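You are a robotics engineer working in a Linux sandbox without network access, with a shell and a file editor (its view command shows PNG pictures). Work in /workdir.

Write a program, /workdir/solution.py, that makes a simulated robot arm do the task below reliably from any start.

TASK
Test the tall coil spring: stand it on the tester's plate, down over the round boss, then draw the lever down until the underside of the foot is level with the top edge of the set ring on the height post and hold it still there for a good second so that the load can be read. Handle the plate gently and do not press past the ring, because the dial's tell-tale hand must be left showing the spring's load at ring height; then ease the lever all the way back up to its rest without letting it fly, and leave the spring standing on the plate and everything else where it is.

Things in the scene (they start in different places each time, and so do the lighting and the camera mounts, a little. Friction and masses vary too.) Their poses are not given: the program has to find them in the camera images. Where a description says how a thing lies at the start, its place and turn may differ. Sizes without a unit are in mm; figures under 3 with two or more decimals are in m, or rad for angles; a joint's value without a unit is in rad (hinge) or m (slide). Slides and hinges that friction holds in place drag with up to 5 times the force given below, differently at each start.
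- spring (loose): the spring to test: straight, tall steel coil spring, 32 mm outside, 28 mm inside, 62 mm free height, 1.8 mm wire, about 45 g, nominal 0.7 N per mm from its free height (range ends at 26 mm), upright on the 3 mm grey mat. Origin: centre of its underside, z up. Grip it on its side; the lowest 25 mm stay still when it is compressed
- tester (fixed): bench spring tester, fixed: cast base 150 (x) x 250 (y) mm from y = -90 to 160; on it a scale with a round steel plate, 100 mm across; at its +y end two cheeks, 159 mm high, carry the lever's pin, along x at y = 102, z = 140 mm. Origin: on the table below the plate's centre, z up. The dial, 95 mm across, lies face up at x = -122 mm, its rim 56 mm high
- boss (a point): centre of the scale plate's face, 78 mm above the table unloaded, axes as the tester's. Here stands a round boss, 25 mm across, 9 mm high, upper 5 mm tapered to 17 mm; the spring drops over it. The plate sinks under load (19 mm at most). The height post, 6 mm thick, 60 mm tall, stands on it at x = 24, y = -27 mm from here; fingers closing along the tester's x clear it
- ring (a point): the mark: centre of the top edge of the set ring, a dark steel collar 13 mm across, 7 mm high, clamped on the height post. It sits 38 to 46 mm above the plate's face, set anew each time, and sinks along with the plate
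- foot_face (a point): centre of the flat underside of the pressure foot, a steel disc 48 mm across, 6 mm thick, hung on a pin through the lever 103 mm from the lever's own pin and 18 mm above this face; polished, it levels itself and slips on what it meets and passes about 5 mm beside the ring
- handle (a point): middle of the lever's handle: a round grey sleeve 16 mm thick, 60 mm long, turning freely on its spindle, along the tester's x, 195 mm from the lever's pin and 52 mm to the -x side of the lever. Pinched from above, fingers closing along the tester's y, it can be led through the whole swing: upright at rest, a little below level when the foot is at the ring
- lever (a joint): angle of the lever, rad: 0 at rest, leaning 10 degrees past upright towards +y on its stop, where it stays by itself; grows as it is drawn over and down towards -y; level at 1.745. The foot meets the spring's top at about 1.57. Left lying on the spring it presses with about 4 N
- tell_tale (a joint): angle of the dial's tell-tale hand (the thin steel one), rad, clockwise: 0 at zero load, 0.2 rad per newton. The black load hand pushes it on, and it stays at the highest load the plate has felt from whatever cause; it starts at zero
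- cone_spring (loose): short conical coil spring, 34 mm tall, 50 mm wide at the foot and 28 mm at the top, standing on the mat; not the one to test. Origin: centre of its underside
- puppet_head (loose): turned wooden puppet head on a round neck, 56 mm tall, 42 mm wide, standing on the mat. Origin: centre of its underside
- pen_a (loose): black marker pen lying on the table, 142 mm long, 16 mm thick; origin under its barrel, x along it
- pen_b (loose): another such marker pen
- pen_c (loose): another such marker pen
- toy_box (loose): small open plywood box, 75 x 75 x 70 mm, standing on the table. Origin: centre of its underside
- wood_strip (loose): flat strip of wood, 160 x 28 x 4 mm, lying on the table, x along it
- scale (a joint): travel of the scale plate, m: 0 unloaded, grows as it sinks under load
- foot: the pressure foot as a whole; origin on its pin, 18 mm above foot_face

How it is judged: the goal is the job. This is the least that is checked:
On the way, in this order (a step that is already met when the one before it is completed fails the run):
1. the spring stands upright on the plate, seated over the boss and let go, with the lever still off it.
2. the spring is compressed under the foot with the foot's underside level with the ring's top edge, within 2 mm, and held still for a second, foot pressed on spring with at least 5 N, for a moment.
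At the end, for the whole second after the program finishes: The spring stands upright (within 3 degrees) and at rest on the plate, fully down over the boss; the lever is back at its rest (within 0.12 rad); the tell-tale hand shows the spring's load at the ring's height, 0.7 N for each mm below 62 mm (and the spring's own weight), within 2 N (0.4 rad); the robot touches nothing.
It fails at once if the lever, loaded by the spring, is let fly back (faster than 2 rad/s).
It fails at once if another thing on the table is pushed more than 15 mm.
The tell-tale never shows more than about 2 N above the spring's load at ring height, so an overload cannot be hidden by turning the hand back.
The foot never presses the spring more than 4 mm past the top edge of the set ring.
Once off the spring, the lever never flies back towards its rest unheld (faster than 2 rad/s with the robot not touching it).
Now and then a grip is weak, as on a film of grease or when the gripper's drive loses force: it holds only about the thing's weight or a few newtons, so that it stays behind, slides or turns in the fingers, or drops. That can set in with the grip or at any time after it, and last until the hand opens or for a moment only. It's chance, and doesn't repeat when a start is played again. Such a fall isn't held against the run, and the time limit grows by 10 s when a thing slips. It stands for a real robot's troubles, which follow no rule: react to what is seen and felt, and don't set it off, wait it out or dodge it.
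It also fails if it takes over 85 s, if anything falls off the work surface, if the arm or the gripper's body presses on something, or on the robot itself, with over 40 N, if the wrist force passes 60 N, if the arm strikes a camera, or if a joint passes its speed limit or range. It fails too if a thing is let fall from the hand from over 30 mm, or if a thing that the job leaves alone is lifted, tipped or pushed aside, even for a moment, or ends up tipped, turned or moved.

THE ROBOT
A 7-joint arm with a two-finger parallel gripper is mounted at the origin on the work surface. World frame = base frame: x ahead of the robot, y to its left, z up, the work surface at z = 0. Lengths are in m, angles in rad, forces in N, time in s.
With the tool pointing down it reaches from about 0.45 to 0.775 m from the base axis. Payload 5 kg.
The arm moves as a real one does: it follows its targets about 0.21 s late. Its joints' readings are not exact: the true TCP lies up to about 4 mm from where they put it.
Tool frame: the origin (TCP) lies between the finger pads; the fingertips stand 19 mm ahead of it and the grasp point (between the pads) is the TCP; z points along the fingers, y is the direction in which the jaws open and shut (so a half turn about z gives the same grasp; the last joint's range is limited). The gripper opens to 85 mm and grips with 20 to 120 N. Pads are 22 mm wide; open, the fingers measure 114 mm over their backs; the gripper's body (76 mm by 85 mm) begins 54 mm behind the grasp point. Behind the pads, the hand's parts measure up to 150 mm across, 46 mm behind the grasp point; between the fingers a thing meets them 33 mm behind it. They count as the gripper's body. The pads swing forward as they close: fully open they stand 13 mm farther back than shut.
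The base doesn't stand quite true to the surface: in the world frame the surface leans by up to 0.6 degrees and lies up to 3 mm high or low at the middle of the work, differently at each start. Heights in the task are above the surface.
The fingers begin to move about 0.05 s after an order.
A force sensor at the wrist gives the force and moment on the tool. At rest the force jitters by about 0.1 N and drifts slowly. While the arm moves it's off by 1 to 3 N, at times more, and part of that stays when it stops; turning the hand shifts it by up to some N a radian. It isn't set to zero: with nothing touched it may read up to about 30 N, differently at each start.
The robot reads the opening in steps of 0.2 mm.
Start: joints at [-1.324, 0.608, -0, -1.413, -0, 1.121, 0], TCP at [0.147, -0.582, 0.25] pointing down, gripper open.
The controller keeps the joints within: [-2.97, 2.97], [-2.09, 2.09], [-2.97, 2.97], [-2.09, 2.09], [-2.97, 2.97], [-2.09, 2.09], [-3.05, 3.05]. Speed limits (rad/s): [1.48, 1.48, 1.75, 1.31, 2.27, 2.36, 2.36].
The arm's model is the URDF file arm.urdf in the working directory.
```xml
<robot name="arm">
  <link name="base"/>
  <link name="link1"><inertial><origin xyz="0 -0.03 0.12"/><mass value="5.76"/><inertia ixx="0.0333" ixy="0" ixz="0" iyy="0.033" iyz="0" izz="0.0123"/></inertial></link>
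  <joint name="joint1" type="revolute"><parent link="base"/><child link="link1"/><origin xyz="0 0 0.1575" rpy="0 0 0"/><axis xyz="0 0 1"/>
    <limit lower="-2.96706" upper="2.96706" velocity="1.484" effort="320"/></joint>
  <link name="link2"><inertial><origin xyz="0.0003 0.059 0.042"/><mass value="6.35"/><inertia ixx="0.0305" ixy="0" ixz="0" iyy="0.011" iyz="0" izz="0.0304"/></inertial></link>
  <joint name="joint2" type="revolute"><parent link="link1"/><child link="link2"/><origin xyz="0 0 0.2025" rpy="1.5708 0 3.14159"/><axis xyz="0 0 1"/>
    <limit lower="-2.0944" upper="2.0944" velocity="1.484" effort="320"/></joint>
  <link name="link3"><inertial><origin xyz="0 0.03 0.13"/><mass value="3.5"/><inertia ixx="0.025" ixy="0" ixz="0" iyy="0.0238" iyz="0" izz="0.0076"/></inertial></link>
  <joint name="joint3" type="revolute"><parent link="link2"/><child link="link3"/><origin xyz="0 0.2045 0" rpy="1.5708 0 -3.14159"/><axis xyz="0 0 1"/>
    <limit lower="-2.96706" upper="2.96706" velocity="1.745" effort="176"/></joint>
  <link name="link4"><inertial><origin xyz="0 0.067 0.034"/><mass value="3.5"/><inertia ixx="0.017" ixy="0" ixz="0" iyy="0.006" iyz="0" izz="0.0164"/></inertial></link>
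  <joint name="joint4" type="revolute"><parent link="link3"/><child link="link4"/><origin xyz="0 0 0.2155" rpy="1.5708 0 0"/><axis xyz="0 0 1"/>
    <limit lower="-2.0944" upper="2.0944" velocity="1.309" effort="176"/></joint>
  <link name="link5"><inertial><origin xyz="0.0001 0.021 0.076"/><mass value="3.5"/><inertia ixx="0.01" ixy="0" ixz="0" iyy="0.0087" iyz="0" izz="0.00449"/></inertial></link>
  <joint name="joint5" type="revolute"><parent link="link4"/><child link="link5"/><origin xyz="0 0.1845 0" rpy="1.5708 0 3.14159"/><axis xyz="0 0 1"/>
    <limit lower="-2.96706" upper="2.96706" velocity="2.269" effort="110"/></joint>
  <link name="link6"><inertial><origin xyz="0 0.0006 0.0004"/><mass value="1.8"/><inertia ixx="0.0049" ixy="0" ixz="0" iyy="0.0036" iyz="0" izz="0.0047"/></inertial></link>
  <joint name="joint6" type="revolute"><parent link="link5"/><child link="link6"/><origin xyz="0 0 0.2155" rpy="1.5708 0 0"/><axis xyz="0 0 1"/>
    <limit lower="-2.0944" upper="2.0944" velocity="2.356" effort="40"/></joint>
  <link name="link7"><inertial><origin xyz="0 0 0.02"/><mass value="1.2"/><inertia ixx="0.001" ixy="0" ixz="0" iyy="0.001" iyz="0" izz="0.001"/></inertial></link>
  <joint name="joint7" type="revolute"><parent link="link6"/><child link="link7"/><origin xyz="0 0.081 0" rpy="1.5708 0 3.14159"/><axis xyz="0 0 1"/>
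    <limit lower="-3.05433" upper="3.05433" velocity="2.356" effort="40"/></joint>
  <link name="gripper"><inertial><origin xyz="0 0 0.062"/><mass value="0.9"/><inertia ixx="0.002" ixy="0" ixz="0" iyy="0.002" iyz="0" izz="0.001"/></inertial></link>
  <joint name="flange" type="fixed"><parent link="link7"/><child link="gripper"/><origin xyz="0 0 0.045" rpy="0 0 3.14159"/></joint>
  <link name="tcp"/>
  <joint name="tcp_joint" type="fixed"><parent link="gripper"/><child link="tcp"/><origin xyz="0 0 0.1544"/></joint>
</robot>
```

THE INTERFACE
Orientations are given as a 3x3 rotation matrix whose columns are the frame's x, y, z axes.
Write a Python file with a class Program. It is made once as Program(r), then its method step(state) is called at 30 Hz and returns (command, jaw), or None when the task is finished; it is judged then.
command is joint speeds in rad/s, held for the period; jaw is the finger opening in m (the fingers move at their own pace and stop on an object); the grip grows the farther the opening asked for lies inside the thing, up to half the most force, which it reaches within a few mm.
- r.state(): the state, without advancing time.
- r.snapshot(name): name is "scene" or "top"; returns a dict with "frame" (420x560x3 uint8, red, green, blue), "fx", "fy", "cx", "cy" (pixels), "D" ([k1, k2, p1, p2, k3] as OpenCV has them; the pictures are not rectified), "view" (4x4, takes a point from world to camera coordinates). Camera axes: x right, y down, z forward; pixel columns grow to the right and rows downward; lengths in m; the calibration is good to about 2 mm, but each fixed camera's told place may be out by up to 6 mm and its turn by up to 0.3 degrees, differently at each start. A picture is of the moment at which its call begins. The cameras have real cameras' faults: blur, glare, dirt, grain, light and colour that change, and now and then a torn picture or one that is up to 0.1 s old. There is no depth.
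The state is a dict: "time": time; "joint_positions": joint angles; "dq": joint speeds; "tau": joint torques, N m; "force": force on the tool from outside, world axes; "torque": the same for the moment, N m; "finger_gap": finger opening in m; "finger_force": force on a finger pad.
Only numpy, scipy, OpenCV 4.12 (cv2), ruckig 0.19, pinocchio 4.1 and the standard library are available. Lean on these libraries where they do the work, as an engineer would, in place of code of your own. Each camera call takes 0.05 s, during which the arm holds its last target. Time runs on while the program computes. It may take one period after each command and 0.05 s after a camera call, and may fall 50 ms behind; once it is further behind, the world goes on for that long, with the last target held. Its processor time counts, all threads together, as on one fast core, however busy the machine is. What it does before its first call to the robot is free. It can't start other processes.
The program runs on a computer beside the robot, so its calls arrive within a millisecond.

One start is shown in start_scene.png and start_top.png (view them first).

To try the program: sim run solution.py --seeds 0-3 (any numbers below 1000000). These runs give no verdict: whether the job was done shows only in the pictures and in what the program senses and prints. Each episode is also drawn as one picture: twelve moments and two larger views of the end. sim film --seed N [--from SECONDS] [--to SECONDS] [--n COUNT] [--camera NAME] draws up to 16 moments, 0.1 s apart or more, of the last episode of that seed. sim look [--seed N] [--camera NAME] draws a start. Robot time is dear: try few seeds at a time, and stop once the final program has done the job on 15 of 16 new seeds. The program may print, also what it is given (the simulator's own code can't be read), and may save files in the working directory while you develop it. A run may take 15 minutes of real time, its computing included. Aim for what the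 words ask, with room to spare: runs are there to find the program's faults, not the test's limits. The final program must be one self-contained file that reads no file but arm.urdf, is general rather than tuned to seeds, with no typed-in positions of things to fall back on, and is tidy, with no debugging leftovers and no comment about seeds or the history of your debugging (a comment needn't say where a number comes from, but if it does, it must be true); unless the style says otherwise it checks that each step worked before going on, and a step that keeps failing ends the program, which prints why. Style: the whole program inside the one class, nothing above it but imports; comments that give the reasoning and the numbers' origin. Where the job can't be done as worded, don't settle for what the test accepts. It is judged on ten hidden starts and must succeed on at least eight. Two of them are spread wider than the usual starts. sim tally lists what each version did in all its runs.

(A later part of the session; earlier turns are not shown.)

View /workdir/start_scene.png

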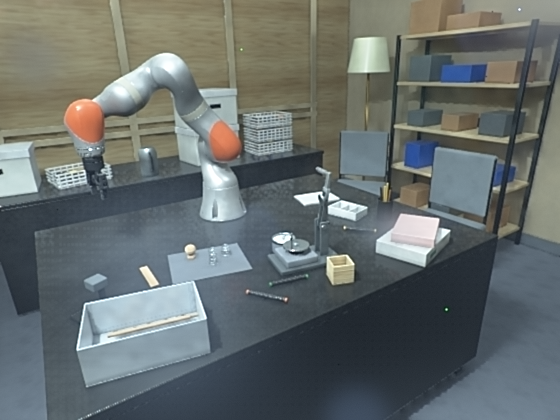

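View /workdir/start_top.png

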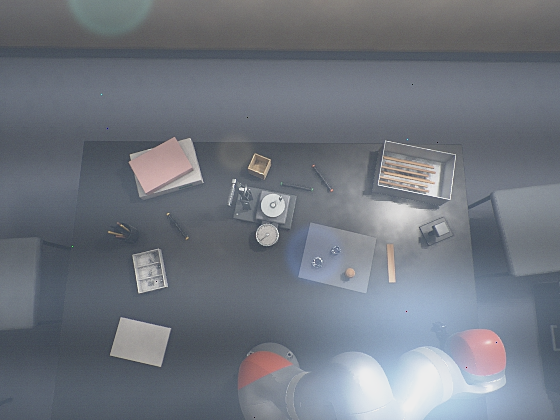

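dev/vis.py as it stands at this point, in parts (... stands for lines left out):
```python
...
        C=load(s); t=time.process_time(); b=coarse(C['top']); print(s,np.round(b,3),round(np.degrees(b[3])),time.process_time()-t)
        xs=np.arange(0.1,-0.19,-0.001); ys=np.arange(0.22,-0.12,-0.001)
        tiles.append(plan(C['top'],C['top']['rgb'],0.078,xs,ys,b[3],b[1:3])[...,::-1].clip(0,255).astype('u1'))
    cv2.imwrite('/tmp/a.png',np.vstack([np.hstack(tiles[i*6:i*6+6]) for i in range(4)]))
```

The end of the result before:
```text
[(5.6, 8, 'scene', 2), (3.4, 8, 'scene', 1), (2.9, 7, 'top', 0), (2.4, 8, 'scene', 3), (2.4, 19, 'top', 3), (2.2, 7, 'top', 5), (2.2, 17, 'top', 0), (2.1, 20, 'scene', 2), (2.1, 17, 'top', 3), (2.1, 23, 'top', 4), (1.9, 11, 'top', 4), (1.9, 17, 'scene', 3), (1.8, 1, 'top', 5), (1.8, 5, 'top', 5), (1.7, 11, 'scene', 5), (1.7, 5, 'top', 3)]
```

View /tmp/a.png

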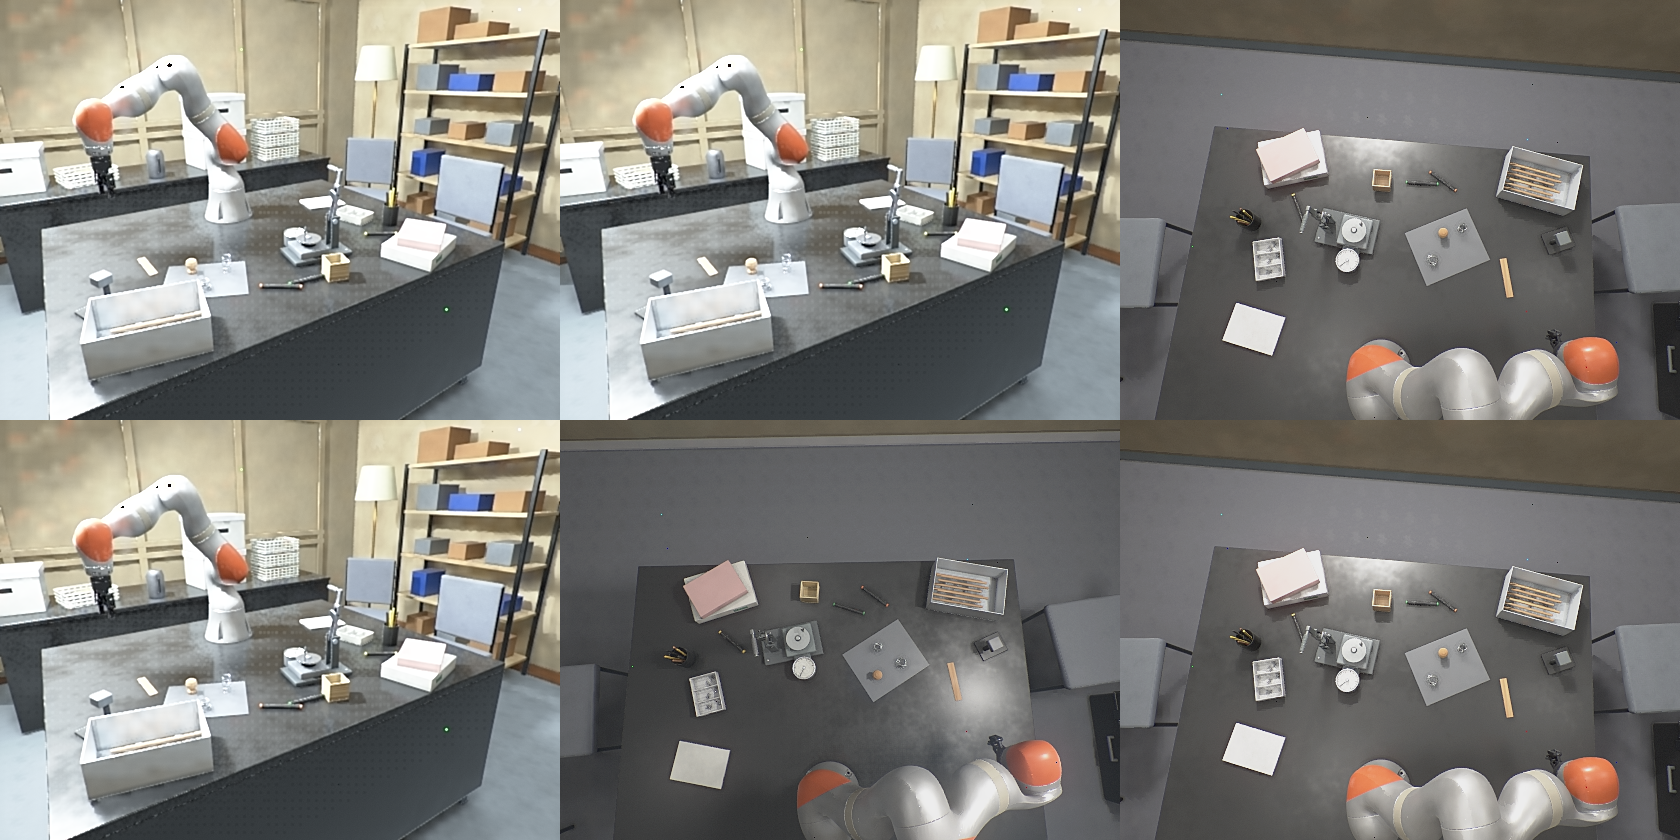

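```bash
cd /workdir; python3 - <<'E'
s=open('solution.py').read()
def between(a,b,new):
    global s
    i=s.index(a); j=s.index(b,i) if b else len(s)
    s=s[:i]+new+s[j:]
def rep(a,b):
    global s
    assert s.count(a)==1,(a,s.count(a)); s=s.replace(a,b)

rep('''    # Measured: the scale by pressing on it, the others in the top camera's pictures.
    SCALE_RATE = 1550.0
    MAT_HALF = (0.120, 0.145)
    BASE_Z = 0.018
    DIAL_ZERO = np.radians(144)
''','''    # Not specified: the scale's rate was measured by pressing on it, the rest read off pictures.
    SCALE_RATE = 1550.0
    MAT_HALF = (0.120, 0.145)
    BASE_Z, HOUSING_Z, HOUSING_HALF = 0.018, 0.050, 0.064
    DIAL_ZERO = np.radians(144)
''')
rep('''    TILT = np.radians(45)
''','''    TILT = np.radians(45)
    # The lever is taken and left 3 mm ahead of its stop, so that it is never forced against it.
    NEAR_REST = 0.018
    # The foot meets the spring at 1.57; at this angle it is 10 mm above.
    ABOVE_SPRING = 1.47
    # Sound grips read 28 N on the handle and 59 N on the spring, a failing drive under 3 N.
    WEAK_GRIP = 10.0
''')
rep('''        """A step did not work; the message says why."""
''','''        """A step did not work; the message says why."""

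    class Slip(Failure):
        """The grip on the spring or on the handle gave way."""
''')
rep('''        self.job = self.run()
''','''        self.angle = self.NEAR_REST  # where the lever is being led, or was left
        self.tested = False
        self.job = self.run()
''')
rep('''            self.q = np.array(state["joint_positions"], float)
            self.p, self.R = self.home = self.forward(self.q)
''','''            self.q = self.home = np.array(state["joint_positions"], float)
            self.p, self.R = self.forward(self.q)
''')
rep("self.test_spring, 3","self.test_spring, 4")
rep('''        yield from self.move(self.at(*spot, 0.20), R=self.facing(np.pi / 2), joint=True)
''','''        yield from self.travel(self.posture(self.at(*spot, 0.20), self.facing(np.pi / 2)))
''')
between("    def load_spring","    def press",'''    def load_spring(self, attempt):
        """Picks the spring up, stands it over the boss and checks that it is fully down."""
        if not (self.jaw < 0.029 < self.state["finger_gap"]):
            if attempt:
                yield from self.recover_spring()
            yield from self.pick_spring()
        # The spring's underside travels 12 mm above the post and comes in on the side away from it.
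        carry = self.PLATE_Z + self.POST_HEIGHT + 0.012 + self.GRIP_Z
        yield from self.move(np.r_[self.p[:2], carry + self.level], self.at(-0.015, -0.070, carry),
                             self.at(0.0, 0.0, carry), R=self.facing(np.pi / 2), holding=True)
        seated = self.at(0.0, 0.0, self.PLATE_Z + self.GRIP_Z)
        try:
            # Lowered by feel from 45 mm up, in case it has slid down between the pads.
            yield from self.move(seated + 0.045 * self.UP, holding=True)
            contact = yield from self.touch(0.053, 0.015, holding=True)
            print("DBG seat", contact and (contact - seated[2]) * 1e3, (self.p - seated) * 1e3)
        except self.Slip:
            print("The spring slipped out above the boss; feeling whether it fell into place.")
        self.jaw = 0.046
        yield from self.wait(0.4)

        # On the boss's taper the spring would stand at least 4 mm too high: feel its top coil.
        top = self.at(0.0, 0.0, self.PLATE_Z + self.FREE_HEIGHT + self.TIP)
        yield from self.move(top + 0.013 * self.UP)
        self.jaw = 0.022
        yield from self.wait(0.15)
        contact = yield from self.touch(0.018, 0.015)
        if contact is None:
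            raise self.Failure("the spring is not standing on the boss")
        print("DBG top", (contact - top[2]) * 1e3)
        if contact - top[2] > 0.0005:
            raise self.Failure("the spring is not fully down over the boss")

    def pick_spring(self):
        """Grips the upright spring, centred both ways.

        The picture leaves it some 3 mm out and the boss has 1.5 mm of play, so the fingers first
        nudge it onto their middle along one direction, then turn a quarter and grip.
        """
        spot = self.spring + self.offset + (self.level + self.GRIP_Z) * self.UP

        def room(first, last):
            return min(self.clearance(spot, self.facing(a)) for a in np.linspace(first, last, 7))

        # Room beyond 25 mm is worth nothing; then the least turning of the hand decides.
        yaws = np.radians(np.arange(-100, 61, 10))
        first = max(yaws, key=lambda a: min(room(a, a + np.pi / 2), 0.025) - 0.001 * abs(a))
        last = first + np.pi / 2
        if room(first, last) < 0.002:
            first = last = max(np.r_[yaws, yaws + np.pi / 2], key=lambda a: self.clearance(spot, self.facing(a)))
        self.jaw = 0.052
        above = np.r_[spot[:2], max(spot[2] + 0.075, 0.15, self.p[2])]
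        yield from self.move(above, spot + 0.055 * self.UP, R=self.facing(first))
        yield from self.move(spot, speed=0.06, guard=8.0)
        yield from self.wait(0.2)
        if last != first:
            yield from self.close(0.033)
            self.jaw = 0.048
            yield from self.wait(0.1)
            yield from self.move(spot, R=self.facing(last))
            yield from self.wait(0.15)
        yield from self.grip("spring", 0.028, 0.030, 0.035)
        print("DBG grip", self.state["finger_gap"], self.state["finger_force"], np.degrees([first, last]))

    def recover_spring(self):
        """Finds the spring after a mishap and, if it has fallen over, stands it up again."""
        # Back in its first posture the arm hides nothing, and only the spring has changed.
        yield from self.move(np.r_[self.p[:2], max(self.p[2], 0.22)])
        yield from self.travel(self.home)
        yield from self.wait(0.4)
        place, heading = self.find_moved_spring()
        print(f"The spring {'stands' if heading is None else 'lies'} at {np.round(place, 3)}.")
        if heading is None:
            self.spring = place
        else:
            yield from self.stand_up(place, heading)
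            self.spring = self.first_place
        yield from self.travel(self.posture(np.r_[self.spring[:2], 0.22], self.facing(0.0)))

    def stand_up(self, place, heading):
        """Takes the lying spring with the hand leaning 45 degrees over one end, turns the hand to
        lean 45 degrees the other way, and sets the spring down where it first stood."""
        lift = self.offset + self.level * self.UP
        takes, puts = [], []
        for yaw in (heading, heading + np.pi):
            # The pads' lower corners stay 6 mm off the surface and straddle the spring's middle.
            end = self.turn("z", yaw)[:, 0]
            R = self.turn("z", yaw) @ self.turn("y", np.pi / 4) @ np.diag([1.0, -1.0, -1.0])
            takes += [(place + lift + 0.006 * end + 0.027 * self.UP, R @ self.turn("z", half)) for half in (0, np.pi)]
        grasp, R, over = self.roomiest(takes, self.q)
        # Held so, the spring's axis is 11 mm ahead of the TCP once it is upright.
        R_up = pin.exp3(np.pi / 2 * np.cross(-R[:, 2], self.UP) * np.sqrt(2)) @ R
        for yaw in np.radians(np.arange(0, 360, 30)):
            R_put = self.turn("z", yaw) @ R_up
            ahead = R_put[:, 2] * [1, 1, 0] * np.sqrt(2)
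            puts.append((self.first_place + lift - 0.011 * ahead + self.GRIP_Z * self.UP, R_put))
        put, R_put, over_put = self.roomiest(puts, over)

        self.jaw = 0.056
        yield from self.travel(over)
        yield from self.move(grasp + 0.040 * self.UP)
        yield from self.move(grasp, speed=0.03, guard=6.0)
        yield from self.wait(0.2)
        yield from self.grip("spring", 0.028, 0.030, 0.035)
        try:
            yield from self.move(self.forward(over)[0], holding=True)
            yield from self.travel(over_put, holding=True)
            yield from self.move(put + 0.012 * self.UP, holding=True)
            yield from self.touch(0.020, 0.010, holding=True)
        finally:
            self.jaw = 0.056
        yield from self.wait(0.4)
        yield from self.move(self.forward(over_put)[0])

    def roomiest(self, poses, near):
        """Of the reachable poses, the one with room for the hand and the least joint travel from
        near; with it the posture 0.2 m above, from which the hand can turn freely."""
        choices = []
        for p, R in poses:
            try:
                over = self.posture(p + 0.2 * self.UP, R)
                self.inverse(p, R, self.inverse(p + 0.1 * self.UP, R, over), margin=0.05)
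            except self.Failure:
                continue
            choices.append((min(self.clearance(p, R), 0.015) - 0.001 * np.abs(over - near).max(), p, R, over))
        if not choices:
            raise self.Failure("the fallen spring cannot be reached")
        merit, *best = max(choices, key=lambda choice: choice[0])
        if merit < -0.008:
            raise self.Failure("there is no room for the hand beside the fallen spring")
        return best

    def clearance(self, p, R):
        """The least distance between the half-open hand, as balls, and what stands about, as drums."""
        balls = np.array([(side * y, z, radius) for side in (-1, 1) for y, z, radius in (
            (0.033, 0.006, 0.014), (0.035, -0.015, 0.016), (0.045, -0.046, 0.022),
            (0.0, -0.090, 0.048), (0.0, -0.140, 0.050), (0.0, -0.220, 0.075))])
        centres = p + balls[:, :2] @ R[:, 1:].T
        tester = [(self.POST_X, self.POST_Y, self.PLATE_Z + self.POST_HEIGHT, 0.007), (0.0, 0.115, 0.340, 0.035),
                  (0.0, 0.0, self.PLATE_Z, 0.050), (0.0, 0.0, self.HOUSING_Z, 0.075), (self.DIAL_X, 0.0, 0.056, 0.048)]
        drums = [(self.at(*top), radius) for *top, radius in tester]
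        drums += [(np.r_[xy, 0.059 + self.level] + self.offset, 0.025) for xy in self.others]
        return min((np.hypot(np.maximum(np.linalg.norm((centres - top)[:, :2], axis=1) - radius, 0),
                             np.maximum(centres[:, 2] - top[2], 0)) - balls[:, 2]).min() for top, radius in drums)

    def test_spring(self, attempt):
        """Takes the handle, presses to the ring, holds, and leads the lever back to its rest."""
        R = self.handle_turn()
        self.jaw, self.give = 0.045, np.zeros(3)
        rise = [] if attempt else [np.r_[self.p[:2], 0.23]]
        yield from self.move(*rise, self.handle(self.angle) - 0.07 * R[:, 2], R=R)
        yield from self.move(self.handle(self.angle), speed=0.08)
        yield from self.wait(0.3)
        self.zero = yield from self.wait(0.15)
        yield from self.grip("handle", 0.0145, 0.0148, 0.018)
        try:
            if not self.tested:
                yield from self.press()
                self.tested = True
            if self.angle > self.ABOVE_SPRING:
                yield from self.swing(self.ABOVE_SPRING, 0.25)
            yield from self.swing(self.NEAR_REST, 0.38)
        except self.Failure:
            yield from self.park_lever()
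            raise
        yield from self.let_go()
        yield from self.move(self.p - 0.07 * R[:, 2])
        yield from self.move(self.p + self.turn("z", self.tester[2]) @ [0.0, -0.10, 0.0])
        yield from self.wait(0.4)

    def park_lever(self):
        """Leaves the lever at the nearer place where it stays by itself, to be gripped anew: its
        rest, or lying on the spring with its own 4 N. One that has left the fingers falls there."""
        lying = self.angle_for(4.0 + self.SPRING_WEIGHT)
        if self.state["finger_gap"] > 0.0148:
            yield from self.swing(self.NEAR_REST if self.angle < 0.7 else lying, 0.3, watch=False)
        else:
            self.angle = self.NEAR_REST if self.angle < self.UPRIGHT else lying
        yield from self.let_go()

    def let_go(self):
        yield from self.wait(0.3)
        self.jaw = 0.045
        yield from self.wait(0.45)

''')
between("    def press","    def swing",'''    def press(self):
        """Closes in on the ring's load from below, since the tell-tale never comes back."""
        # Above the spring the wrist feels the lever's weight and friction alone. Friction counts
        # the same as in the press only if the lever comes there going down.
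        if self.angle > self.ABOVE_SPRING:
            yield from self.swing(self.ABOVE_SPRING - 0.06, 0.25)
        yield from self.swing(self.ABOVE_SPRING, 0.35)
        yield from self.wait(0.35)
        unloaded = self.foot_force((yield from self.wait(0.25)))
        # The first stop is 2.5 N short, which is 3.6 mm of spring or 10 mm at the handle: well
        # more than the arm's own error. 2 mm of spring, the tolerance, is 1.4 N.
        load = self.ring_load - 2.5
        for _ in range(4):
            yield from self.swing(self.angle_for(load), 0.11 if self.angle < 1.6 else 0.05)
            missing = self.ring_load - (yield from self.load_now(unloaded))
            if -0.7 < missing < 0.3:
                break
            load += missing
            if abs(load - self.ring_load) > 2.5:
                raise self.Failure("the load on the plate does not fit the lever's angle")
        else:
            raise self.Failure("the load does not settle at the ring's")
        for _ in range(round(1.5 / self.DT)):
            yield self.q
            self.check_handle()
        print(f"Held at the ring with {self.ring_load - missing:.1f} N on the plate.")

    def load_now(self, unloaded):
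        """The load on the plate, from the lever's angle, the wrist force and the dial."""
        yield from self.wait(0.35)
        force = yield from self.wait(0.25)
        self.check_handle()
        felt = [self.load_at(self.felt_angle()), self.foot_force(force) - unloaded + self.SPRING_WEIGHT]
        dial = self.read_dial(self.picture("top", 4))
        print("DBG loads", np.round(felt, 2), dial, round(self.ring_load, 2), self.give * 1e3)
        if dial is None:
            # The wrist force is the rougher of the two: its error counts double at the foot.
            return np.average(felt, weights=[2, 1])
        # The dial is the most direct, but may be misread or be left from an earlier try, so it
        # can move the median by half a newton at most.
        middle = np.median(felt + [dial])
        return middle + np.clip(dial - middle, -1.0, 1.0) / 2

    def check_handle(self):
        if self.state["finger_gap"] > 0.018 or self.state["finger_force"] < self.WEAK_GRIP:
            raise self.Slip("the grip on the handle gave way")

''')
rep("def swing(self, angle, speed, watch=False)","def swing(self, angle, speed, watch=True)")
rep("""            q = self.q
            try:
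                for angle in np.linspace(0.0, 1.95, 7):
""","""            try:
                q = self.posture(self.handle(0.0) - 0.07 * R[:, 2], R)
                for angle in np.linspace(0.0, 1.95, 7):
""")
rep('''    def here(self):''','''    def posture(self, p, R):
        """Joint angles for a far pose, sought from the first posture turned to face it."""
        q = self.home.copy()
        q[0] = np.arctan2(p[1], p[0])
        q[6] = np.clip(pin.log3(self.forward(q)[1].T @ R)[2], -3.0, 3.0)
        return self.inverse(p, R, q)

    def here(self):''')
between("    def move(","    def recoil",'''    def move(self, *points, R=None, speed=0.3, **checks):
        """Moves through the points with rounded corners, turning to R on the way."""
        p0, R0, q0 = self.p, self.R, self.q
        spin = np.zeros(3) if R is None else pin.log3(R @ R0.T)
        legs = np.diff([p0, *points], axis=0)
        # A leg's acceleration stays under 1.6 m/s2; the next sets out shortly before it ends.
        times = [max(d / speed, 2.0 * np.sqrt(d), 0.25) for d in np.linalg.norm(legs, axis=1)]
        starts = np.cumsum([0.0] + [a - min(a, b) / 3 for a, b in zip(times, times[1:])])
        total = starts[-1] + times[-1]

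        def path(duration):
            q = q0
            for t in self.ticks(duration):
                p = p0 + self.ease(np.clip((t * total - starts) / times, 0, 1)) @ legs
                q = self.inverse(p, pin.exp3(self.ease(t) * spin) @ R0, q)
                yield q

        # A dry run shows how much slower it must go to keep every joint under 80 % of its limit.
        plan = list(path(total))
        excess = (np.abs(np.diff([q0, *plan], axis=0)) / (0.8 * self.SPEED_LIMIT * self.DT)).max()
        yield from self.follow(path(len(plan) * self.DT * excess) if excess > 1 else plan, **checks)

    def travel(self, q, **checks):
        """Runs the joints evenly to a posture, which takes the hand round the base. The eased
        peak speed is twice the mean, so the factor 2.5 keeps it at 80 % of the limit."""
        start = self.q
        duration = max(2.5 * (np.abs(q - start) / self.SPEED_LIMIT).max(), 0.8)
        yield from self.follow(start + self.ease(self.ticks(duration))[:, None] * (q - start), **checks)

    def follow(self, targets, guard=14.0, holding=False):
        """Plays joint targets; a force beyond the guard, or the loss of the held spring, stops it."""
        zero = self.state["force"]
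        for q in targets:
            yield q
            self.p, self.R = self.forward(q)
            if holding:
                self.check_spring()
            if np.linalg.norm(self.state["force"] - zero) > guard:
                yield from self.recoil()
                raise self.Failure("the hand ran into something")

''')
between("    def ease(","    def move(",'''    def ticks(self, duration):
        """Shares of a duration, one per period."""
        n = int(np.ceil(duration / self.DT))
        return np.arange(1, n + 1) / n

    @staticmethod
    def ease(t):
        """The share of the way at a share of the time, with no jump in speed or acceleration."""
        return t - np.sin(2 * np.pi * t) / (2 * np.pi)

''')
rep("for s in self.ease(max(abs(angle - start) / speed, 0.5)):","for s in self.ease(self.ticks(max(abs(angle - start) / speed, 0.5))):")
rep('raise self.Failure("the spring slipped out of the fingers")','raise self.Slip("the spring slipped out of the fingers")')
rep("at 15 mm/s a touch loads it by about 6 N, well under the least test\n        load of 11 N.","at 15 mm/s a touch loads it by under 5 N, far from the least test\n        load of 11 N.")
rep('''    def wait(self, duration):''','''    def grip(self, thing, opening, least, most):
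        """Closes on a thing of known width, and takes hold anew if the grip feels weak."""
        wide = self.jaw
        for _ in range(3):
            yield from self.close(opening)
            fits = least < self.state["finger_gap"] < most
            if fits and self.state["finger_force"] > self.WEAK_GRIP:
                return
            self.jaw = wide
            yield from self.wait(0.4)
            if not fits:
                raise self.Failure(f"the fingers did not close on the {thing}")
            print(f"The grip on the {thing} is weak; taking hold again.")
        raise self.Failure(f"the grip on the {thing} stays weak")

    def wait(self, duration):''')

between("    # ---- vision",None,'''    # ------------------------------------------------------------------ vision

    def survey(self):
        """Finds the tester, the tall spring and its neighbours, with longer looks if need be."""
        for count in (6, 12, 20):
            top, scene = self.picture("top", count), self.picture("scene", count)
            tester, mat = self.find_tester(top), self.find_mat(top)
            if tester is None or mat is None:
                continue
            # The cameras' errors show as a shift of a few pixels between their views.
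            edges = np.vstack([self.placed(self.disc_edges(), tester), self.placed(self.mat_edges(), mat)])
            shifts = self.grid(np.arange(-7, 7.1, 0.5), np.arange(-6, 6.1, 0.5)).reshape(-1, 3)[:, :2]
            scene["shift"] = shifts[self.edge_score(scene, edges, shifts).argmax()]
            found = self.find_spring(top, scene, mat)
            if found is None:
                continue
            self.first_pictures, self.tester = {"top": top, "scene": scene}, tester
            self.spring, self.others = found
            self.first_place = self.spring
            # The offset leads from the top picture to the arm. Until it has been felt, the best
            # guess across the scene camera's view is halfway between the two cameras.
            depth = (scene["view"] @ [*tester[:2], self.PLATE_Z, 1.0])[2]
            self.offset = 0.5 * scene["shift"][0] * depth / scene["fx"] * scene["view"][0, :3] * [1, 1, 0]
            return
        raise self.Failure("the tester, the mat or the tall spring cannot be made out in the pictures")

    def find_tester(self, top):
        """The tester's x, y and turn: two discs 122 mm apart, then a fit of all its long edges."""
        cell = 0.003
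        grid = self.grid(np.arange(0.2, 0.95, cell), np.arange(-0.6, 0.6, cell))
        plate = self.roundness(top, grid, cell, self.PLATE_Z, 0.050)
        dial = self.roundness(top, grid, cell, 0.056, 0.046)
        found = []
        for yaw in np.radians(np.arange(-70, 71, 2)):
            dx, dy = -self.DIAL_X / cell * self.turn("z", yaw)[:2, 0]
            both = plate + cv2.warpAffine(dial, np.float32([[1, 0, dy], [0, 1, dx]]), dial.shape[::-1])
            best = np.unravel_index(both.argmax(), both.shape)
            found.append((both[best], *grid[best][:2], yaw))
        score, *pose = max(found)
        if score < 0.8:  # of 2; the tester scores 1.2 to 1.5
            return None
        # Those stretches of the base that dial and lever do not hide, and the handle's two sides.
        base = [((-0.075, 0.05), (-0.075, 0.155), 14), ((-0.07, 0.16), (0.0, 0.16), 9),
                ((-0.07, -0.09), (0.07, -0.09), 18), ((0.075, -0.085), (0.075, 0.08), 20)]
        edges = [self.disc_edges()] + [self.line(a, b, self.BASE_Z, n) for a, b, n in base]
        edges += [self.line((-0.08, y), (-0.025, y), 0.332, 12) for y in (0.128, 0.144)]
        return self.fit_edges(top, np.vstack(edges), pose)

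    def find_mat(self, top):
        """The mat's x, y and turn: the rectangle of its size that is brighter inside all round."""
        cell, pad, n = 0.005, 40, 10
        grid = self.grid(np.arange(0.2, 0.9, cell), np.arange(-0.75, 0.6, cell))
        gx, gy = np.gradient(cv2.GaussianBlur(self.plan_view(top, top["grey"], grid, 0.003), (0, 0), 1.0))
        size = np.hypot(gx, gy) + 2
        gx, gy = np.pad(gx / size, pad), np.pad(gy / size, pad)
        found = []
        for yaw in np.radians(np.arange(-90, 90, 3)):
            total = np.zeros(size.shape, np.float32)
            for side in self.placed(self.mat_edges(n), (0, 0, yaw)).reshape(4, n, 2, 3):
                along = (side[0, 1] - side[0, 0]) / np.linalg.norm(side[0, 1] - side[0, 0])
                inward = float(along[0]) * gy - float(along[1]) * gx
                for i, j in np.round(side.mean(axis=1)[:, :2] / cell).astype(int) + pad:
                    total += inward[i:i + size.shape[0], j:j + size.shape[1]]
            best = np.unravel_index(total.argmax(), total.shape)
            found.append((total[best] / (4 * n), *grid[best][:2], yaw))
        score, *pose = max(found)  # of 1; the mat scores about 0.8
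        return self.fit_edges(top, self.mat_edges(), pose) if score > 0.45 else None

    def find_spring(self, top, scene, mat):
        """The tall spring's foot and its two neighbours' x, y; None if the pictures leave doubt."""
        cell, (w, h) = 0.002, self.MAT_HALF
        grid = self.placed(self.grid(np.arange(-w, w, cell), np.arange(-h, h, cell)), mat)
        # The wooden head is the warmest spot on the mat, the springs the two that glint most.
        disc = (np.hypot(*np.mgrid[-9:10, -9:10]) <= 9).astype(np.float32)
        warm = cv2.filter2D(self.plan_view(top, top["rgb"][..., 0] - top["rgb"][..., 2], grid, 0.038), -1, disc)
        glint = cv2.filter2D(self.plan_view(top, top["glint"], grid, 0.025), -1, disc)
        spots = [grid[np.unravel_index(warm.argmax(), warm.shape)]]
        for _ in range(2):
            glint[np.linalg.norm(grid - spots[-1], axis=2) < 0.042] = 0
            spots.append(grid[np.unravel_index(glint.argmax(), glint.shape)])
        # Both shapes are tried on both spots. From above they differ in width, from the side in
        # height; the top view differs less but is never hidden, so it counts threefold.
        shapes = {"tall": self.coil(0.015, 0.015, 0.062), "cone": self.coil(0.024, 0.013, 0.034)}
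        places, scores = {}, {}
        for i in (1, 2):
            centre = spots[i] + 0.025 * self.UP
            for name, shape in shapes.items():
                xy, above = self.climb(lambda u: self.likeness(top, shape + [*u, 0.003], centre, 10),
                                       spots[i][:2], np.full(2, 0.003))
                places[i, name] = xy
                scores[i, name] = 3 * above + self.likeness(scene, shape + [*xy, 0.003], centre, 13)
        vote = scores[1, "tall"] + scores[2, "cone"] - scores[1, "cone"] - scores[2, "tall"]
        tall, cone = (1, 2) if vote > 0 else (2, 1)
        print("DBG vote", round(vote, 2), round(scores[tall, "tall"], 2))
        if abs(vote) < 0.15 or scores[tall, "tall"] < 2.0:  # usually about 1 and 3.4
            return None
        return np.r_[places[tall, "tall"], 0.003], [spots[0][:2], places[cone, "cone"]]

    def find_moved_spring(self):
        """The point under the spring's middle, and its heading if it lies (else None)."""
        upright = self.coil(0.015, 0.015, 0.062)
        lying = (upright - 0.031 * self.UP) @ self.turn("y", np.pi / 2).T + 0.016 * self.UP
        top, scene = (self.changes(name, upright + self.first_place) for name in ("top", "scene"))
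        grid = self.grid(np.arange(0.25, 0.88, 0.003), np.arange(-0.6, 0.5, 0.003))
        glint = cv2.GaussianBlur(self.plan_view(top, top["glint"], grid, 0.03), (0, 0), 4.0)
        # The arm, never twice in quite the same place, is no change to look at.
        glint[grid[..., 0] < 0.1 - 0.42 * grid[..., 1]] = 0
        centre = grid[np.unravel_index(glint.argmax(), glint.shape)] + 0.03 * self.UP
        eye = np.linalg.inv(top["view"])[:3, 3]
        found = []
        for z in (0.002, self.BASE_Z, self.HOUSING_Z, self.PLATE_Z):
            start = eye + (centre - eye) * (eye[2] - z - 0.025) / (eye[2] - centre[2])
            # A surface counts only where the tester has it, give or take the spring's radius.
            x, y, _ = self.turn("z", -self.tester[2]) @ (start - [*self.tester[:2], 0.0])
            if not {self.BASE_Z: abs(x) < 0.085 and -0.10 < y < 0.17, self.PLATE_Z: np.hypot(x, y) < 0.06,
                    self.HOUSING_Z: max(abs(x), abs(y)) < self.HOUSING_HALF + 0.01}.get(z, np.hypot(x, y) > 0.07):
                continue
            for shape in (upright, lying):
                def score(u, cam=top):
                    return self.likeness(cam, self.placed(shape, u) + z * self.UP, start, 15)

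                pose = max((np.r_[start[:2], a] for a in np.arange(6) * np.pi / 6), key=score)
                pose, above = self.climb(score, pose, np.array([0.004, 0.004, 0.2]))
                found.append((2 * above + score(pose, scene), np.r_[pose[:2], z], None if shape is upright else pose[2]))
        print("DBG found", [(round(f[0], 2), f[1].round(3), f[2]) for f in found])
        merit, place, heading = max(found, key=lambda f: f[0])
        if merit < 1.2:
            raise self.Failure("the spring is nowhere to be seen")
        return place, heading

    def changes(self, name, spring):
        """A new picture less the first, from which the spring has been painted out."""
        first, cam = self.first_pictures[name], self.picture(name, 6)
        mask = np.zeros(first["grey"].shape, np.uint8)
        cv2.fillConvexPoly(mask, cv2.convexHull(np.round(self.project(first, spring)).astype(np.int32)), 1)
        empty = cv2.inpaint(np.round(first["grey"]).astype(np.uint8), cv2.dilate(mask, np.ones((7, 7))), 3,
                            cv2.INPAINT_TELEA)
        # Only the fine detail is compared, with its contrast matched locally, as the light changes.
        old, new = (g - cv2.GaussianBlur(g, (0, 0), 3.0) for g in (empty.astype(np.float32), cam["grey"]))
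        gain = (cv2.GaussianBlur(old * new, (0, 0), 15.0) + 5) / (cv2.GaussianBlur(old * old, (0, 0), 15.0) + 5)
        return dict(cam, glint=self.glint(new - gain * old), shift=first["shift"])

    def read_dial(self, top):
        """The load that the dial's hand shows, or None unless one dark ray clearly stands out."""
        angles, radii = np.radians(np.arange(0, 360, 1.5))[:, None], np.arange(0.012, 0.035, 0.002)
        x, y = radii * np.cos(self.DIAL_ZERO - angles), radii * np.sin(self.DIAL_ZERO - angles)
        uv = self.project(top, self.placed(np.stack([self.DIAL_X + x, y, np.full_like(x, 0.053)], -1), self.tester))
        face = ndimage.map_coordinates(top["grey"], [uv[..., 1], uv[..., 0]], order=1)
        dark = (ndimage.median_filter(face, (41, 1), mode="wrap") - face).mean(axis=1)
        dark = ndimage.gaussian_filter1d(dark, 2.0, mode="wrap")
        best = dark.argmax()
        rival = np.roll(dark, -best)[15:-15].max()
        print("DBG dial", round(angles[best, 0] / 0.2, 2), round(float(dark[best]), 1), round(float(rival), 1))
        return angles[best, 0] / self.DIAL_GAIN if dark[best] > 2.0 + 2.0 * rival else None

    # ------------------------------------------------------------------ picture tools

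    def picture(self, name, count):
        """A camera with the mean of several frames, which takes out grain and flicker."""
        shots = [self.r.snapshot(name) for _ in range(count)]
        rgb = np.mean([shot["frame"] for shot in shots], axis=0, dtype=np.float32)
        grey = rgb.mean(axis=2)
        return dict(shots[0], rgb=rgb, grey=grey, glint=self.glint(grey), shift=np.zeros(2),
                    slope=np.gradient(cv2.GaussianBlur(grey, (0, 0), 0.6)))

    @staticmethod
    def glint(grey):
        """The wire is half a pixel thick and shows only as speckle. A corner measure answers to
        that but not to straight edges; the blur undoes its half-pixel shift."""
        return cv2.blur(np.maximum(cv2.cornerMinEigenVal(grey, 2, 3), 0) ** 0.25, (2, 2), anchor=(0, 0))

    @staticmethod
    def project(cam, points):
        """World points to pixels, as cv2.projectPoints but without its costly Jacobian."""
        local = np.asarray(points) @ cam["view"][:3, :3].T + cam["view"][:3, 3]
        x, y = local[..., 0] / local[..., 2], local[..., 1] / local[..., 2]
        k1, k2, p1, p2, k3 = cam["D"]
        r2 = x * x + y * y
        gain = 1 + r2 * (k1 + r2 * (k2 + r2 * k3))
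        u = x * gain + 2 * p1 * x * y + p2 * (r2 + 2 * x * x)
        v = y * gain + 2 * p2 * x * y + p1 * (r2 + 2 * y * y)
        return np.stack([cam["fx"] * u + cam["cx"], cam["fy"] * v + cam["cy"]], -1) + cam["shift"]

    def placed(self, points, pose):
        """Points of a thing that stands at pose: x, y and turn."""
        return points @ self.turn("z", pose[2]).T + [pose[0], pose[1], 0.0]

    @staticmethod
    def grid(xs, ys):
        return np.stack(np.meshgrid(xs, ys, [0.0], indexing="ij"), -1)[:, :, 0]

    def plan_view(self, cam, image, grid, z):
        """The image resampled on a level grid at height z, where sizes and shapes are true."""
        uv = self.project(cam, grid + z * self.UP).astype(np.float32)
        return cv2.remap(image, uv[..., 0], uv[..., 1], cv2.INTER_CUBIC, borderMode=cv2.BORDER_REPLICATE)

    def roundness(self, cam, grid, cell, z, radius):
        """For each cell, how well the gradients at that radius point at it or away (at most 1).
        The polished plate may be lighter or darker than its ground, so angles are doubled."""
        gx, gy = np.gradient(cv2.GaussianBlur(self.plan_view(cam, cam["grey"], grid, z), (0, 0), 0.7))
        size = np.hypot(gx, gy)
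        weight = 1 / ((size + 3) * (size + 1e-6))
        n = int(radius / cell) + 4
        x, y = np.mgrid[-n:n + 1, -n:n + 1] * cell
        rim = np.exp(-0.5 * ((np.hypot(x, y) - radius) / 0.0025) ** 2)
        rim, twice = rim / rim.sum(), 2 * np.arctan2(y, x)
        return (cv2.filter2D((gx * gx - gy * gy) * weight, -1, rim * np.cos(twice))
                + cv2.filter2D(2 * gx * gy * weight, -1, rim * np.sin(twice)))

    @staticmethod
    def line(a, b, z, n):
        """A level edge as n short segments."""
        points = np.linspace([*a, z], [*b, z], n + 1)
        return np.stack([points[:-1], points[1:]], 1)

    def mat_edges(self, n=20):
        w, h = self.MAT_HALF
        corners = [(-w, -h), (w, -h), (w, h), (-w, h)]
        return np.vstack([self.line(corners[i - 1], corners[i], 0.003, n) for i in range(4)])

    def disc_edges(self):
        """The rims of plate and dial as short segments."""
        t = np.linspace(0, 2 * np.pi, 49)
        rim = np.c_[np.cos(t), np.sin(t), np.zeros_like(t)]
        rim = np.stack([rim[:-1], rim[1:]], 1)
        return np.vstack([0.050 * rim + [0.0, 0.0, self.PLATE_Z], 0.0475 * rim + [self.DIAL_X, 0.0, 0.056]])

    def edge_score(self, cam, edges, shifts=np.zeros(2)):
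        """The contrast across the segments; the root keeps one glaring edge from deciding."""
        uv = self.project(cam, edges)
        along = uv[:, 1] - uv[:, 0]
        along /= np.linalg.norm(along, axis=1, keepdims=True)
        middle = uv.mean(axis=1) + shifts[..., None, :]
        dv, du = (ndimage.map_coordinates(g, [middle[..., 1], middle[..., 0]], order=1) for g in cam["slope"])
        return np.sqrt(np.abs(du * along[:, 1] - dv * along[:, 0]) + 1).mean(axis=-1)

    def fit_edges(self, cam, edges, pose):
        return self.climb(lambda u: self.edge_score(cam, self.placed(edges, u)), np.array(pose),
                          np.array([0.002, 0.002, 0.02]))[0]

    @staticmethod
    def climb(score, start, steps):
        """The nearest maximum of score and its value; steps gives each variable's scale."""
        simplex = np.vstack([np.zeros(len(start)), np.eye(len(start))])
        best = optimize.minimize(lambda u: -score(start + u * steps), simplex[0], method="Nelder-Mead",
                                 options=dict(initial_simplex=simplex, xatol=0.03, fatol=1e-3))
        return start + best.x * steps, -best.fun

    @staticmethod
    def coil(r_foot, r_top, height):
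        """Points spread over the mantle in which an upright spring's wire runs."""
        s, t = (a.ravel() for a in np.meshgrid(np.linspace(0, 1, 12), np.arange(24) * np.pi / 12))
        radius = r_foot + s * (r_top - r_foot)
        return np.c_[radius * np.cos(t), radius * np.sin(t), s * height]

    def likeness(self, cam, points, centre, reach):
        """How well the points, drawn blurred, correlate with the glint within reach pixels of centre."""
        n = 2 * reach + 1
        middle = np.round(self.project(cam, centre))
        spread = np.exp(-0.5 * ((np.arange(n) - (self.project(cam, points) - middle + reach)[..., None]) / 0.9) ** 2)
        drawn = np.sqrt(spread[:, 1].T @ spread[:, 0])
        seen = cv2.getRectSubPix(cam["glint"], (n, n), tuple(middle))
        inside = np.hypot(*np.mgrid[-reach:reach + 1, -reach:reach + 1]) <= reach
        return np.nan_to_num(np.corrcoef(drawn[inside], seen[inside])[0, 1])
''')
open('solution.py','w').write(s)
E
cat > dev/trec.py <<'E'
import sys,pickle,time,numpy as np,os,cv2
os.chdir('/workdir'); g={};exec(open('solution.py').read(),g)
class R:
    def __init__(s,P): s.P=list(P)
    def snapshot(s,n):
        x=s.P.pop(0); assert x[1]==n; return x[2]
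rows=[]
for f in sys.argv[1:]:
    d=pickle.load(open(f'dev/logs/{f}.pkl','rb')); P=g['Program'](R(d['pics'])); P.survey(); ch=P.changes; K=[]
    P.changes=lambda *a:(K.append(ch(*a)),K[-1])[1]
    t=time.process_time(); print(f,P.spring,P.tester,P.find_moved_spring(),time.process_time()-t)
    rows.append(np.hstack([(k['glint']*60).clip(0,255).astype('u1') for k in K]))
cv2.imwrite('/tmp/a.png',np.vstack(rows))
E
export OMP_NUM_THREADS=1 OPENBLAS_NUM_THREADS=1; python3 dev/trec.py drop4 drop5 drop6; python3 dev/tvis.py solution.py | grep vote | tr '\n' ' '
```

View /tmp/a.png

```text
DBG vote 0.94 3.47
DBG found [(np.float64(2.65), array([ 0.472, -0.151,  0.002]), None), (np.float64(2.1), array([ 0.47 , -0.152,  0.002]), np.float64(2.9289434556729796))]
drop4 [ 0.46886337 -0.15684443  0.003     ] [ 0.66803988  0.05040211 -0.21340307] (array([ 0.47192018, -0.15091419,  0.002     ]), None) 0.16634517900000012
DBG vote 0.79 3.31
DBG found [(np.float64(1.9), array([ 0.613, -0.015,  0.002]), None), (np.float64(2.63), array([ 0.608, -0.017,  0.002]), np.float64(0.4008443969926804))]
drop5 [ 0.54993911 -0.190105    0.003     ] [ 0.57544888  0.14476942 -0.1383255 ] (array([ 0.60829342, -0.01720357,  0.002     ]), np.float64(0.4008443969926804)) 0.16314799700000004
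DBG vote 0.95 3.41
DBG found [(np.float64(2.15), array([0.554, 0.042, 0.018]), None), (np.float64(1.68), array([0.565, 0.04 , 0.018]), np.float64(-0.30562017487863424)), (np.float64(2.17), array([0.549, 0.04 , 0.05 ]), None), (np.float64(2.0), array([0.561, 0.039, 0.05 ]), np.float64(-0.30879023500828806)), (np.float64(2.3), array([0.545, 0.038, 0.078]), None), (np.float64(1.93), array([0.557, 0.037, 0.078]), np.float64(-0.312484625828599))]
drop6 [ 0.5380114  -0.17792021  0.003     ] [ 0.55409576  0.07155986 -0.05296107] (array([0.54518698, 0.03792982, 0.078     ]), None) 0.24879742900000013
DBG vote 0.67 3.1 
Traceback (most recent call last):
  File "/workdir/dev/tvis.py", line 11, in <module>
    print(s,P.tester.round(4),P.spring.round(4),P.scene['shift'],getattr(P,'dbg',''),P.r.i['top'],round(time.process_time()-t,2))
                                                ^^^^^^^
AttributeError: 'Program' object has no attribute 'scene'
```

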